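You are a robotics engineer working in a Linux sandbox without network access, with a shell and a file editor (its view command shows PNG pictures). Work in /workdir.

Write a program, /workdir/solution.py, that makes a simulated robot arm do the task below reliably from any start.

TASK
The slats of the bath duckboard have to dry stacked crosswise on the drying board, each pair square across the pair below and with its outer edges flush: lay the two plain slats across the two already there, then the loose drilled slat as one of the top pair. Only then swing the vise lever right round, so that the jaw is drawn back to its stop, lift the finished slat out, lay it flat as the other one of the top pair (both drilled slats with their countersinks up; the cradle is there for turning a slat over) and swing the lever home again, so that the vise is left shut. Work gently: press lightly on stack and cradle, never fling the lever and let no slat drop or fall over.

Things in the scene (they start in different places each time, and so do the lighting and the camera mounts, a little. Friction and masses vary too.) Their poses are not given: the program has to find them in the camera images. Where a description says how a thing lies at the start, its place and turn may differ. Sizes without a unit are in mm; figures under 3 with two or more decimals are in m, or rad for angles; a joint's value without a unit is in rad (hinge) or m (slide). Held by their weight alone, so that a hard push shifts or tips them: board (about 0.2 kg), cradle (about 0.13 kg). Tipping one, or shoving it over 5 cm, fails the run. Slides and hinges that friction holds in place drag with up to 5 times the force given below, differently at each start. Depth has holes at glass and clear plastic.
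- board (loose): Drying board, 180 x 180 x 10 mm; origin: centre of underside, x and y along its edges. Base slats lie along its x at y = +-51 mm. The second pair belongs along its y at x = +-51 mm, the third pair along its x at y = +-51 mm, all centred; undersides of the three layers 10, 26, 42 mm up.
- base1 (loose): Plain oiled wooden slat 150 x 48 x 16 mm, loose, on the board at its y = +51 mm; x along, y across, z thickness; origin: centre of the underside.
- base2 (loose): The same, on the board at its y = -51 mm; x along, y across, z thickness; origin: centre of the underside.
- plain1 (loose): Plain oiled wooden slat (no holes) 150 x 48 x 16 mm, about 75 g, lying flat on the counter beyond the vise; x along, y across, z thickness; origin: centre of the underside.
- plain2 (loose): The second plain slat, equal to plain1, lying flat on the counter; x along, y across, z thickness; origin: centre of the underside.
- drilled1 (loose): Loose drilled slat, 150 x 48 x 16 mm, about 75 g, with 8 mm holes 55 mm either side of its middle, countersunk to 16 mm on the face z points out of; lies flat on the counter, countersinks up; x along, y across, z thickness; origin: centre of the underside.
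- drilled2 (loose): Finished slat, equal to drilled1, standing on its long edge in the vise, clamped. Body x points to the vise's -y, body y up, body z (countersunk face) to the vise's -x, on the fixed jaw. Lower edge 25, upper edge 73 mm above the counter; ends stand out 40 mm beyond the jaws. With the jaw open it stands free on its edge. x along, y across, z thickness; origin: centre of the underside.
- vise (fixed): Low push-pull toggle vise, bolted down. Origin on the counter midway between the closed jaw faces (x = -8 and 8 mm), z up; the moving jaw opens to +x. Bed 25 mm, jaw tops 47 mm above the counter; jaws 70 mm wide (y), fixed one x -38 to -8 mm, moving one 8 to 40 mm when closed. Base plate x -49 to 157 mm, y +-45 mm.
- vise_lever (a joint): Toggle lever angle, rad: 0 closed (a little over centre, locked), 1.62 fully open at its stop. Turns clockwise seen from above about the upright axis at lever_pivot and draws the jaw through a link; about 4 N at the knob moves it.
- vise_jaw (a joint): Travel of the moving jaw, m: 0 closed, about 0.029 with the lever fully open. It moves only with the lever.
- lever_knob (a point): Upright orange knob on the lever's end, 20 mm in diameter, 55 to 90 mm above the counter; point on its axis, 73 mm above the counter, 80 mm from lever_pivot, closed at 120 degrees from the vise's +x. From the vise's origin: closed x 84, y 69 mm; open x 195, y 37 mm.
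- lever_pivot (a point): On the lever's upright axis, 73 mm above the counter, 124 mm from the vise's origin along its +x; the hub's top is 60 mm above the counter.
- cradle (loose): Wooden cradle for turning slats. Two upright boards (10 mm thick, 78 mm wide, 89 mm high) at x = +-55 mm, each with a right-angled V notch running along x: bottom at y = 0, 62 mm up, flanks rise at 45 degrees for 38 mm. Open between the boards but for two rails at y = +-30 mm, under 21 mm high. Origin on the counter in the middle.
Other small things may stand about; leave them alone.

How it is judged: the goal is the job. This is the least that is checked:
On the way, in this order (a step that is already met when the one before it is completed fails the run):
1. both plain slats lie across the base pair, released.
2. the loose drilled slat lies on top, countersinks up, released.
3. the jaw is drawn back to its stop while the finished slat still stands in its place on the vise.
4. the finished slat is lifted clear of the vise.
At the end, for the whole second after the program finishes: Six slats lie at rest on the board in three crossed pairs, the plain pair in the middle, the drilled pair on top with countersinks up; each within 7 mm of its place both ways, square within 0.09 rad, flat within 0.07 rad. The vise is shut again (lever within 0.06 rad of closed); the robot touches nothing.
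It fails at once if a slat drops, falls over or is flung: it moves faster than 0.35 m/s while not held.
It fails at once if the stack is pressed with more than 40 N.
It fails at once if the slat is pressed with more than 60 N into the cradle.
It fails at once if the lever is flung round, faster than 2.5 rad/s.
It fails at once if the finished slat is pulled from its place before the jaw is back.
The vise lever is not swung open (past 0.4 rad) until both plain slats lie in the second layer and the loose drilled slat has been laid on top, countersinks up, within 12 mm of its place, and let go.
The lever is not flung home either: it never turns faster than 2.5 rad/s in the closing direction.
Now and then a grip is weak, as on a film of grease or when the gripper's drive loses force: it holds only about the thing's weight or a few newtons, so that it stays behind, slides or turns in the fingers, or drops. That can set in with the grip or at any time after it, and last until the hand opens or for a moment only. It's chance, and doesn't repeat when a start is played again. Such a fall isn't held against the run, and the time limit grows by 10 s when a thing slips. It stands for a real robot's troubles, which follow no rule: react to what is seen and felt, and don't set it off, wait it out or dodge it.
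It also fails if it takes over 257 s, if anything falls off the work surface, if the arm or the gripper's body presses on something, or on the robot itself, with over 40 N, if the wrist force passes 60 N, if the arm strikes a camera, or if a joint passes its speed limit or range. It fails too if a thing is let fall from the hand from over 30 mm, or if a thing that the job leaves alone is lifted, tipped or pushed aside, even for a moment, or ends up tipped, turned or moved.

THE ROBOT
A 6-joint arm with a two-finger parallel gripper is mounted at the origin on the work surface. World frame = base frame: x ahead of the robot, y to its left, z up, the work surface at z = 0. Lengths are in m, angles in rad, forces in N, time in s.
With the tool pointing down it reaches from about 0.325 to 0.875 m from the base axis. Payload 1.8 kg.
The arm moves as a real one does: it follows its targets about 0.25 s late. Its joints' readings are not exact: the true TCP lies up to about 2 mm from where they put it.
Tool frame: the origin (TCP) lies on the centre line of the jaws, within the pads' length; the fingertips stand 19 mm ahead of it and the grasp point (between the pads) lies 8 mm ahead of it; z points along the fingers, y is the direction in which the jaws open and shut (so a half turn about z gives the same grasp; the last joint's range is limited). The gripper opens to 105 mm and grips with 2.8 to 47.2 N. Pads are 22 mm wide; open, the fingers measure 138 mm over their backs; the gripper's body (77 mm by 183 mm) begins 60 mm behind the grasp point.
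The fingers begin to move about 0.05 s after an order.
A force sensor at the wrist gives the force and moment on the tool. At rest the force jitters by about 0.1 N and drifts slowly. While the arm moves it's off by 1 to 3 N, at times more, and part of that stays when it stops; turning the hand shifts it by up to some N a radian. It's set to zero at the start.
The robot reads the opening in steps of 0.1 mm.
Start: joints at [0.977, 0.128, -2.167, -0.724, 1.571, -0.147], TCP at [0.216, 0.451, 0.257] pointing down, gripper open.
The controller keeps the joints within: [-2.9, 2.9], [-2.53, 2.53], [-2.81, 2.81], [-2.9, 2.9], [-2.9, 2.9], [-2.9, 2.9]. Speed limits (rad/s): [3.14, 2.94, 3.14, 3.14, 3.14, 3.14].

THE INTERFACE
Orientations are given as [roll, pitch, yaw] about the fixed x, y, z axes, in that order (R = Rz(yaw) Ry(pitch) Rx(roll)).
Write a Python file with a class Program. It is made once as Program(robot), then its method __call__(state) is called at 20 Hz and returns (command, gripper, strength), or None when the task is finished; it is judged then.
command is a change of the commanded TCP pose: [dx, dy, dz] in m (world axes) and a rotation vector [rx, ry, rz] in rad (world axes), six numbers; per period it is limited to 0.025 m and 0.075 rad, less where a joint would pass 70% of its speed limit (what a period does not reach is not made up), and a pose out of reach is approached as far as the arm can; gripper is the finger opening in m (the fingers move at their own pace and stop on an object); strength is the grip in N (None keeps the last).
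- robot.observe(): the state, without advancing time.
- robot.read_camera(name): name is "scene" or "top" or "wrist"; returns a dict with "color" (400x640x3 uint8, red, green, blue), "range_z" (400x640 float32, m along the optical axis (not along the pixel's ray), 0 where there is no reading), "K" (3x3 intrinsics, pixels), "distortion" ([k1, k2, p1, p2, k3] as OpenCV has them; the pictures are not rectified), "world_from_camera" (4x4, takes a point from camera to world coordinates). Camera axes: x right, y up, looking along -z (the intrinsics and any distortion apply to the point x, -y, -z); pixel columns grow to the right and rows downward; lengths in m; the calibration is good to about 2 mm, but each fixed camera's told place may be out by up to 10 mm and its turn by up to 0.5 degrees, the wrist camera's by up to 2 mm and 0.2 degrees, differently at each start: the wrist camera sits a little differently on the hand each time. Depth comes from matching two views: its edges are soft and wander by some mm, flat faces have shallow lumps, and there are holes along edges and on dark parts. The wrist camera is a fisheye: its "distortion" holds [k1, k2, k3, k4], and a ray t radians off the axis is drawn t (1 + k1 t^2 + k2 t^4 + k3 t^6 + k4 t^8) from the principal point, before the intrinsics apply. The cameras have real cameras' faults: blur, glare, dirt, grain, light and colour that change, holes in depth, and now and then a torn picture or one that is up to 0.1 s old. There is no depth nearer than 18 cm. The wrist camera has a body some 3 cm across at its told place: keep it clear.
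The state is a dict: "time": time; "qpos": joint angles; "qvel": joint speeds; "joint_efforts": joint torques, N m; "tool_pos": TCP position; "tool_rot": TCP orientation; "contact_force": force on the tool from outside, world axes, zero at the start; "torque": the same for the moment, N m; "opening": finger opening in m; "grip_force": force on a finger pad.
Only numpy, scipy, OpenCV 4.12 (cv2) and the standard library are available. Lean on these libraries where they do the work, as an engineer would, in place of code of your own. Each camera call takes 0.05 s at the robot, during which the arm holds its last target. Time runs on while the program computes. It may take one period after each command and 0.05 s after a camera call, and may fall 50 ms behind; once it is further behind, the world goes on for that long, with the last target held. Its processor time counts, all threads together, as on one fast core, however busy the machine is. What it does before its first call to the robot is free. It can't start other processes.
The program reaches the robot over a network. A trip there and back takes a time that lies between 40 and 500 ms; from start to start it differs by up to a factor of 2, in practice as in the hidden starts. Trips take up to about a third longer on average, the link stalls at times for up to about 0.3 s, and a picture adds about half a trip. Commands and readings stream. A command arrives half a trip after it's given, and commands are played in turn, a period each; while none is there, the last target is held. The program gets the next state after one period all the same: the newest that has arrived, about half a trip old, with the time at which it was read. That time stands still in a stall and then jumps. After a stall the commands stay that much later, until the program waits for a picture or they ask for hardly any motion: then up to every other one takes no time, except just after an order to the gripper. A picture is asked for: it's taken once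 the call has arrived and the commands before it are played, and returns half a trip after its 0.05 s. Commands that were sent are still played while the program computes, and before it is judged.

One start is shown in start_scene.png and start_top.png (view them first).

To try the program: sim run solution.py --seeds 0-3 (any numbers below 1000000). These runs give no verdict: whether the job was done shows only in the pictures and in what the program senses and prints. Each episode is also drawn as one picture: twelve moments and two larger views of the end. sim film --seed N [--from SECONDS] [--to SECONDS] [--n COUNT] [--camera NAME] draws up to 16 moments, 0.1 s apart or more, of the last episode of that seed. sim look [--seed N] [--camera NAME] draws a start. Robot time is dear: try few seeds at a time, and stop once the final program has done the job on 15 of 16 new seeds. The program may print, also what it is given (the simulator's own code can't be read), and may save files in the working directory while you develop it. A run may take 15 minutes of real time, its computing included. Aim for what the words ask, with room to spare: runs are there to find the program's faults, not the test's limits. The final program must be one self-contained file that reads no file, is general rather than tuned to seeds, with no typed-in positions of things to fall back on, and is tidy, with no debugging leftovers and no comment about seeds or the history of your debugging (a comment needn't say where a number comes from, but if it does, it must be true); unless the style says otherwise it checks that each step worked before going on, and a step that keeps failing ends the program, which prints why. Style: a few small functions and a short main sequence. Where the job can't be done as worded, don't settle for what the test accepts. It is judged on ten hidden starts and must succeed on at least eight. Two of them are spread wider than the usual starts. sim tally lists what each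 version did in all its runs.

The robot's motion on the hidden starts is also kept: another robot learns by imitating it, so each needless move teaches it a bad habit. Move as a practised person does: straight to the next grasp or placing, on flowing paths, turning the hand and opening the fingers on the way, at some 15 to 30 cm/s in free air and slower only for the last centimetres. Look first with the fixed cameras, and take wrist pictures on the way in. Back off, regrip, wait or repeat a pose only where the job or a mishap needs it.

View /workdir/start_scene.png

View /workdir/start_top.png

```bash
cd /workdir; ls -la; sim --help; sim run --help; sim look --help; sim film --help; nproc; python3 -c "import cv2,scipy,numpy;print(cv2.__version__,scipy.__version__,numpy.__version__)"; python3 -c "import matplotlib"
```

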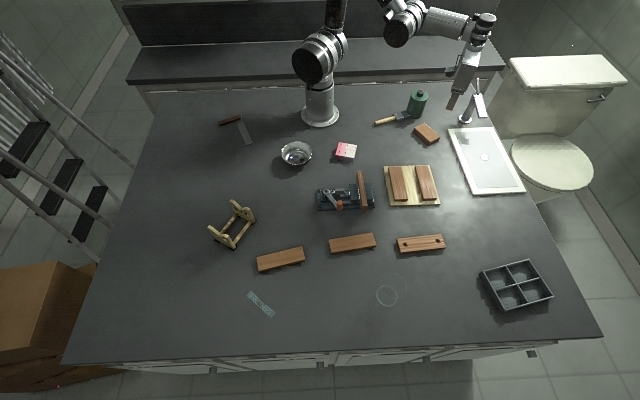

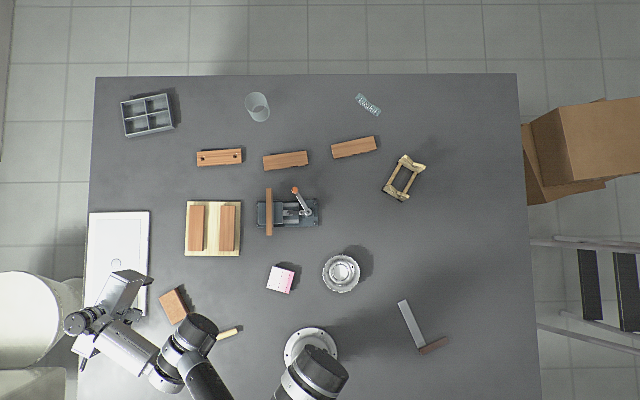

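```text
total 744
drwxr-xr-x  3 agent agent   4096 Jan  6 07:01 .
drwxr-xr-x 23 root  root    4096 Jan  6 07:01 ..
drwxr-xr-x  2 agent agent   4096 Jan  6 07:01 pics
-rw-r--r--  1 agent agent 341513 Jan  1  1970 start_scene.png
-rw-r--r--  1 agent agent 405417 Jan  1  1970 start_top.png
usage: sim [-h] {run,look,film,tally} ...

positional arguments:
  {run,look,film,tally}

options:
  -h, --help            show this help message and exit
usage: sim run [-h] [--seeds SEEDS] [--film] program

positional arguments:
  program

options:
  -h, --help     show this help message and exit
  --seeds SEEDS
  --film
usage: sim look [-h] [--seed SEED] [--camera CAMERA]

options:
  -h, --help       show this help message and exit
  --seed SEED
  --camera CAMERA
usage: sim film [-h] [--seed SEED] [--from START] [--to STOP] [--n N]
                [--camera CAMERA]

options:
  -h, --help       show this help message and exit
  --seed SEED
  --from START
  --to STOP
  --n N
  --camera CAMERA
4
4.12.0 1.16.1 2.3.5
Traceback (most recent call last):
  File "<string>", line 1, in <module>
    import matplotlib
ModuleNotFoundError: No module named 'matplotlib'
```

```bash
cd /workdir; for s in 1 2 3 4 5 6; do sim look --seed $s --camera top; done; sim look --seed 1 --camera wrist; ls pics; sim tally
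```

```text
picture: /workdir/pics/look_1.png
picture: /workdir/pics/look_2.png
picture: /workdir/pics/look_3.png
picture: /workdir/pics/look_4.png
picture: /workdir/pics/look_5.png
picture: /workdir/pics/look_6.png
picture: /workdir/pics/look_7.png
look_1.png
look_2.png
look_3.png
look_4.png
look_5.png
look_6.png
look_7.png
no runs yet
```

```bash
cd /workdir; python3 -c "
import cv2,numpy as np
im=[cv2.imread(f'pics/look_{i}.png') for i in range(1,7)]
print(im[0].shape)
cv2.imwrite('m.png',np.vstack([np.hstack(im[i:i+2]) for i in (0,2,4)]))"
```

View /workdir/m.png

View /workdir/pics/look_7.png

```text
(400, 640, 3)
```

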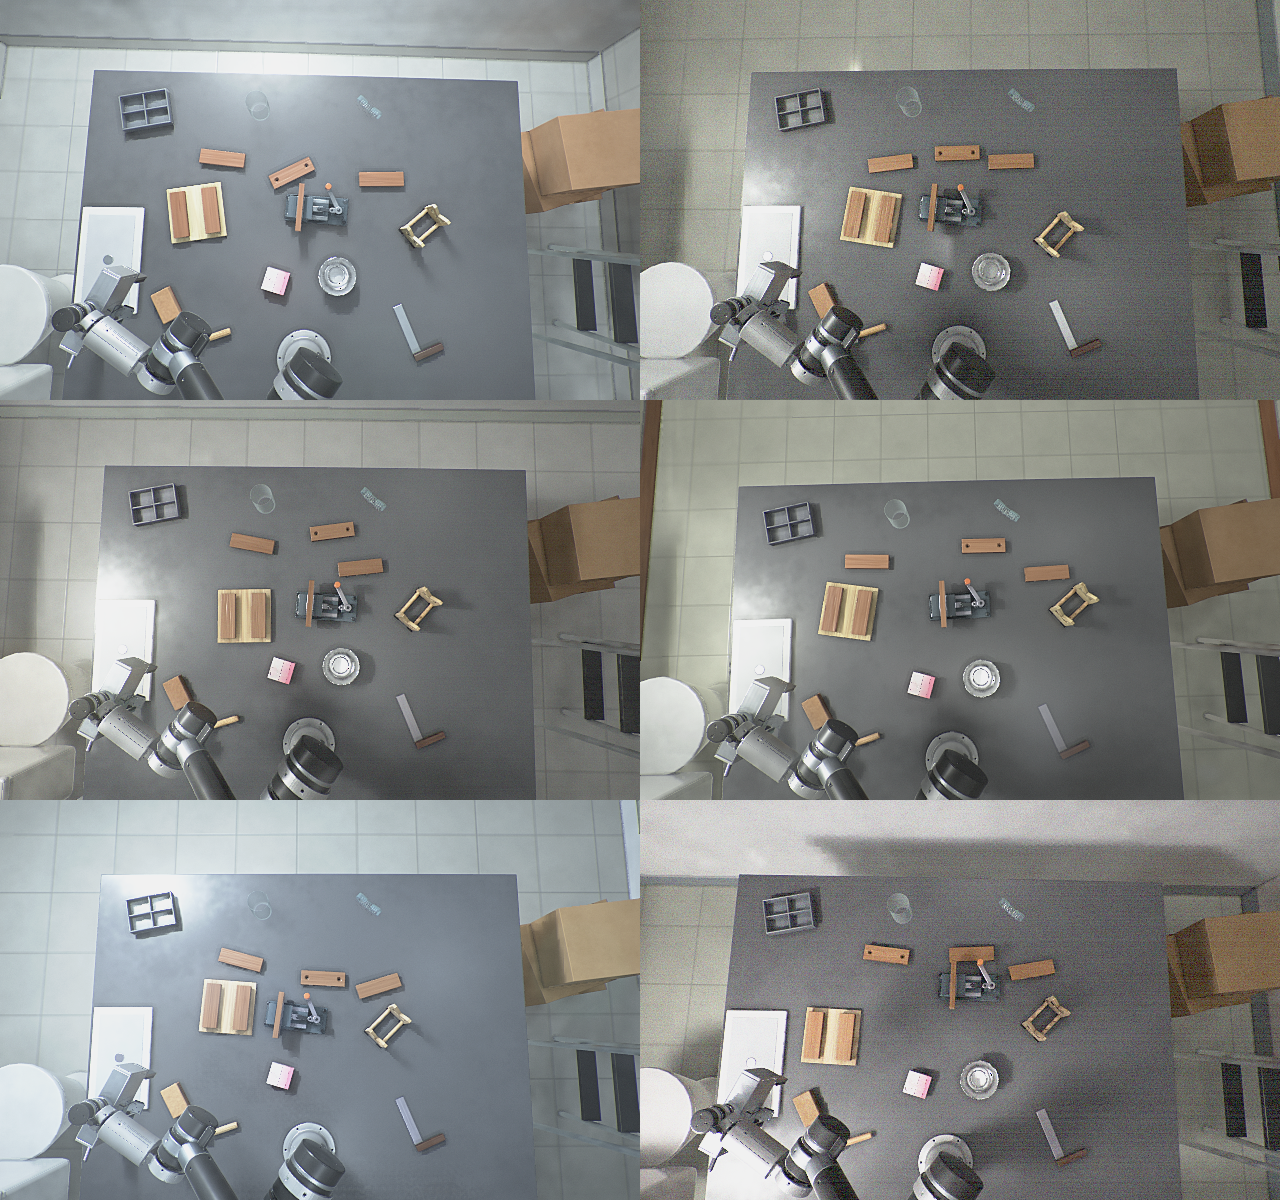

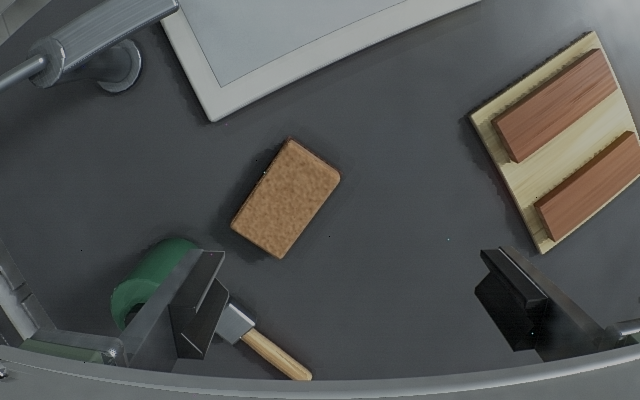

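```bash
cd /workdir; mkdir -p data; cat > cap.py <<'E'
import numpy as np, pickle, time, os
class Program:
    def __init__(s, robot):
        s.r=robot
        out={}
        print(robot.observe())
        for n in ("top","scene","wrist"):
            out[n]=robot.read_camera(n); print(robot.observe()["time"])
        out["top2"]=robot.read_camera("top")
        out["state"]=robot.observe()
        k=len(os.listdir("/workdir/data"))
        pickle.dump(out,open(f"/workdir/data/start_{time.time():.2f}.pkl","wb"))
        for n in ("top","scene","wrist"):
            print(n,out[n]["K"],out[n]["distortion"],out[n]["world_from_camera"],out[n].keys())
    def __call__(s,st):
        return None
E
time sim run cap.py --seeds 1-1; ls data
```

```text
seed 1: ran (1.87 s)
  peaks (forces smoothed over 0.04 s; joint_speed as a share of its limit): {'wrist_N': 0.01, 'joint_speed': 0.0}
  printed:
    {'time': 0.0, 'qpos': array([ 0.97730506,  0.12881482, -2.16788722, -0.72375991,  1.57081115,
           -0.14668626]), 'qvel': array([-0.00010515,  0.00020058, -0.00077965,  0.00017898,  0.00110579,
            0.0008787 ]), 'joint_efforts': array([ 7.31630885e-03, -2.53795968e+01,  1.92168383e+01, -3.29297621e+00,
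            2.33351830e-03,  7.94065786e-03]), 'tool_pos': array([0.21572754, 0.45048848, 0.25658478]), 'tool_rot': array([-3.14126436e+00,  2.12058901e-03,  1.12399165e+00]), 'contact_force': array([0., 0., 0.]), 'torque': array([0.00560624, 0.00373727, 0.00211249]), 'grip_force': 0.0, 'opening': 0.10536000000000001}
    0.1083
    0.2583
    0.4
    top [[366.35   0.   321.98]
     [  0.   366.46 193.03]
     [  0.     0.     1.  ]] [-0.0326   0.03686 -0.00016 -0.00024 -0.01284] [[ 0.0144058   0.9920538  -0.12498691  0.36888818]
     [-0.999636    0.01714076  0.02083414 -0.0149483 ]
     [ 0.02281095  0.12464128  0.99193962  1.21617837]
     [ 0.          0.          0.          1.        ]] dict_keys(['color', 'range_z', 'K', 'distortion', 'world_from_camera'])
    scene [[290.55555556   0.         319.77777778]
     [  0.         290.55555556 199.77777778]
     [  0.           0.           1.        ]] [0. 0. 0. 0. 0.] [[-0.03715332 -0.8710051   0.48986708  1.00713021]
     [ 0.99928074 -0.02865786  0.02483421 -0.01762451]
     [-0.00759218  0.49043741  0.87144335  0.89809711]
     [ 0.          0.          0.          1.        ]] dict_keys(['color', 'range_z', 'K', 'distortion', 'world_from_camera'])
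    wrist [[419.3   0.  319.5]
     [  0.  419.  199.5]
     [  0.    0.    1. ]] [-0.012  0.     0.     0.   ] [[ 9.01597974e-01  4.15947558e-01  1.18780140e-01  2.33875122e-01]
     [-4.32574433e-01  8.67368113e-01  2.46072989e-01  5.24400966e-01]
     [-6.72647161e-04 -2.73240161e-01  9.61945613e-01  3.92198067e-01]
     [ 0.00000000e+00  0.00000000e+00  0.00000000e+00  1.00000000e+00]] dict_keys(['color', 'range_z', 'K', 'distortion', 'world_from_camera'])
1 run
start_1799218940.37.pkl

real	0m6.321s
user	0m0.039s
sys	0m0.018s
```

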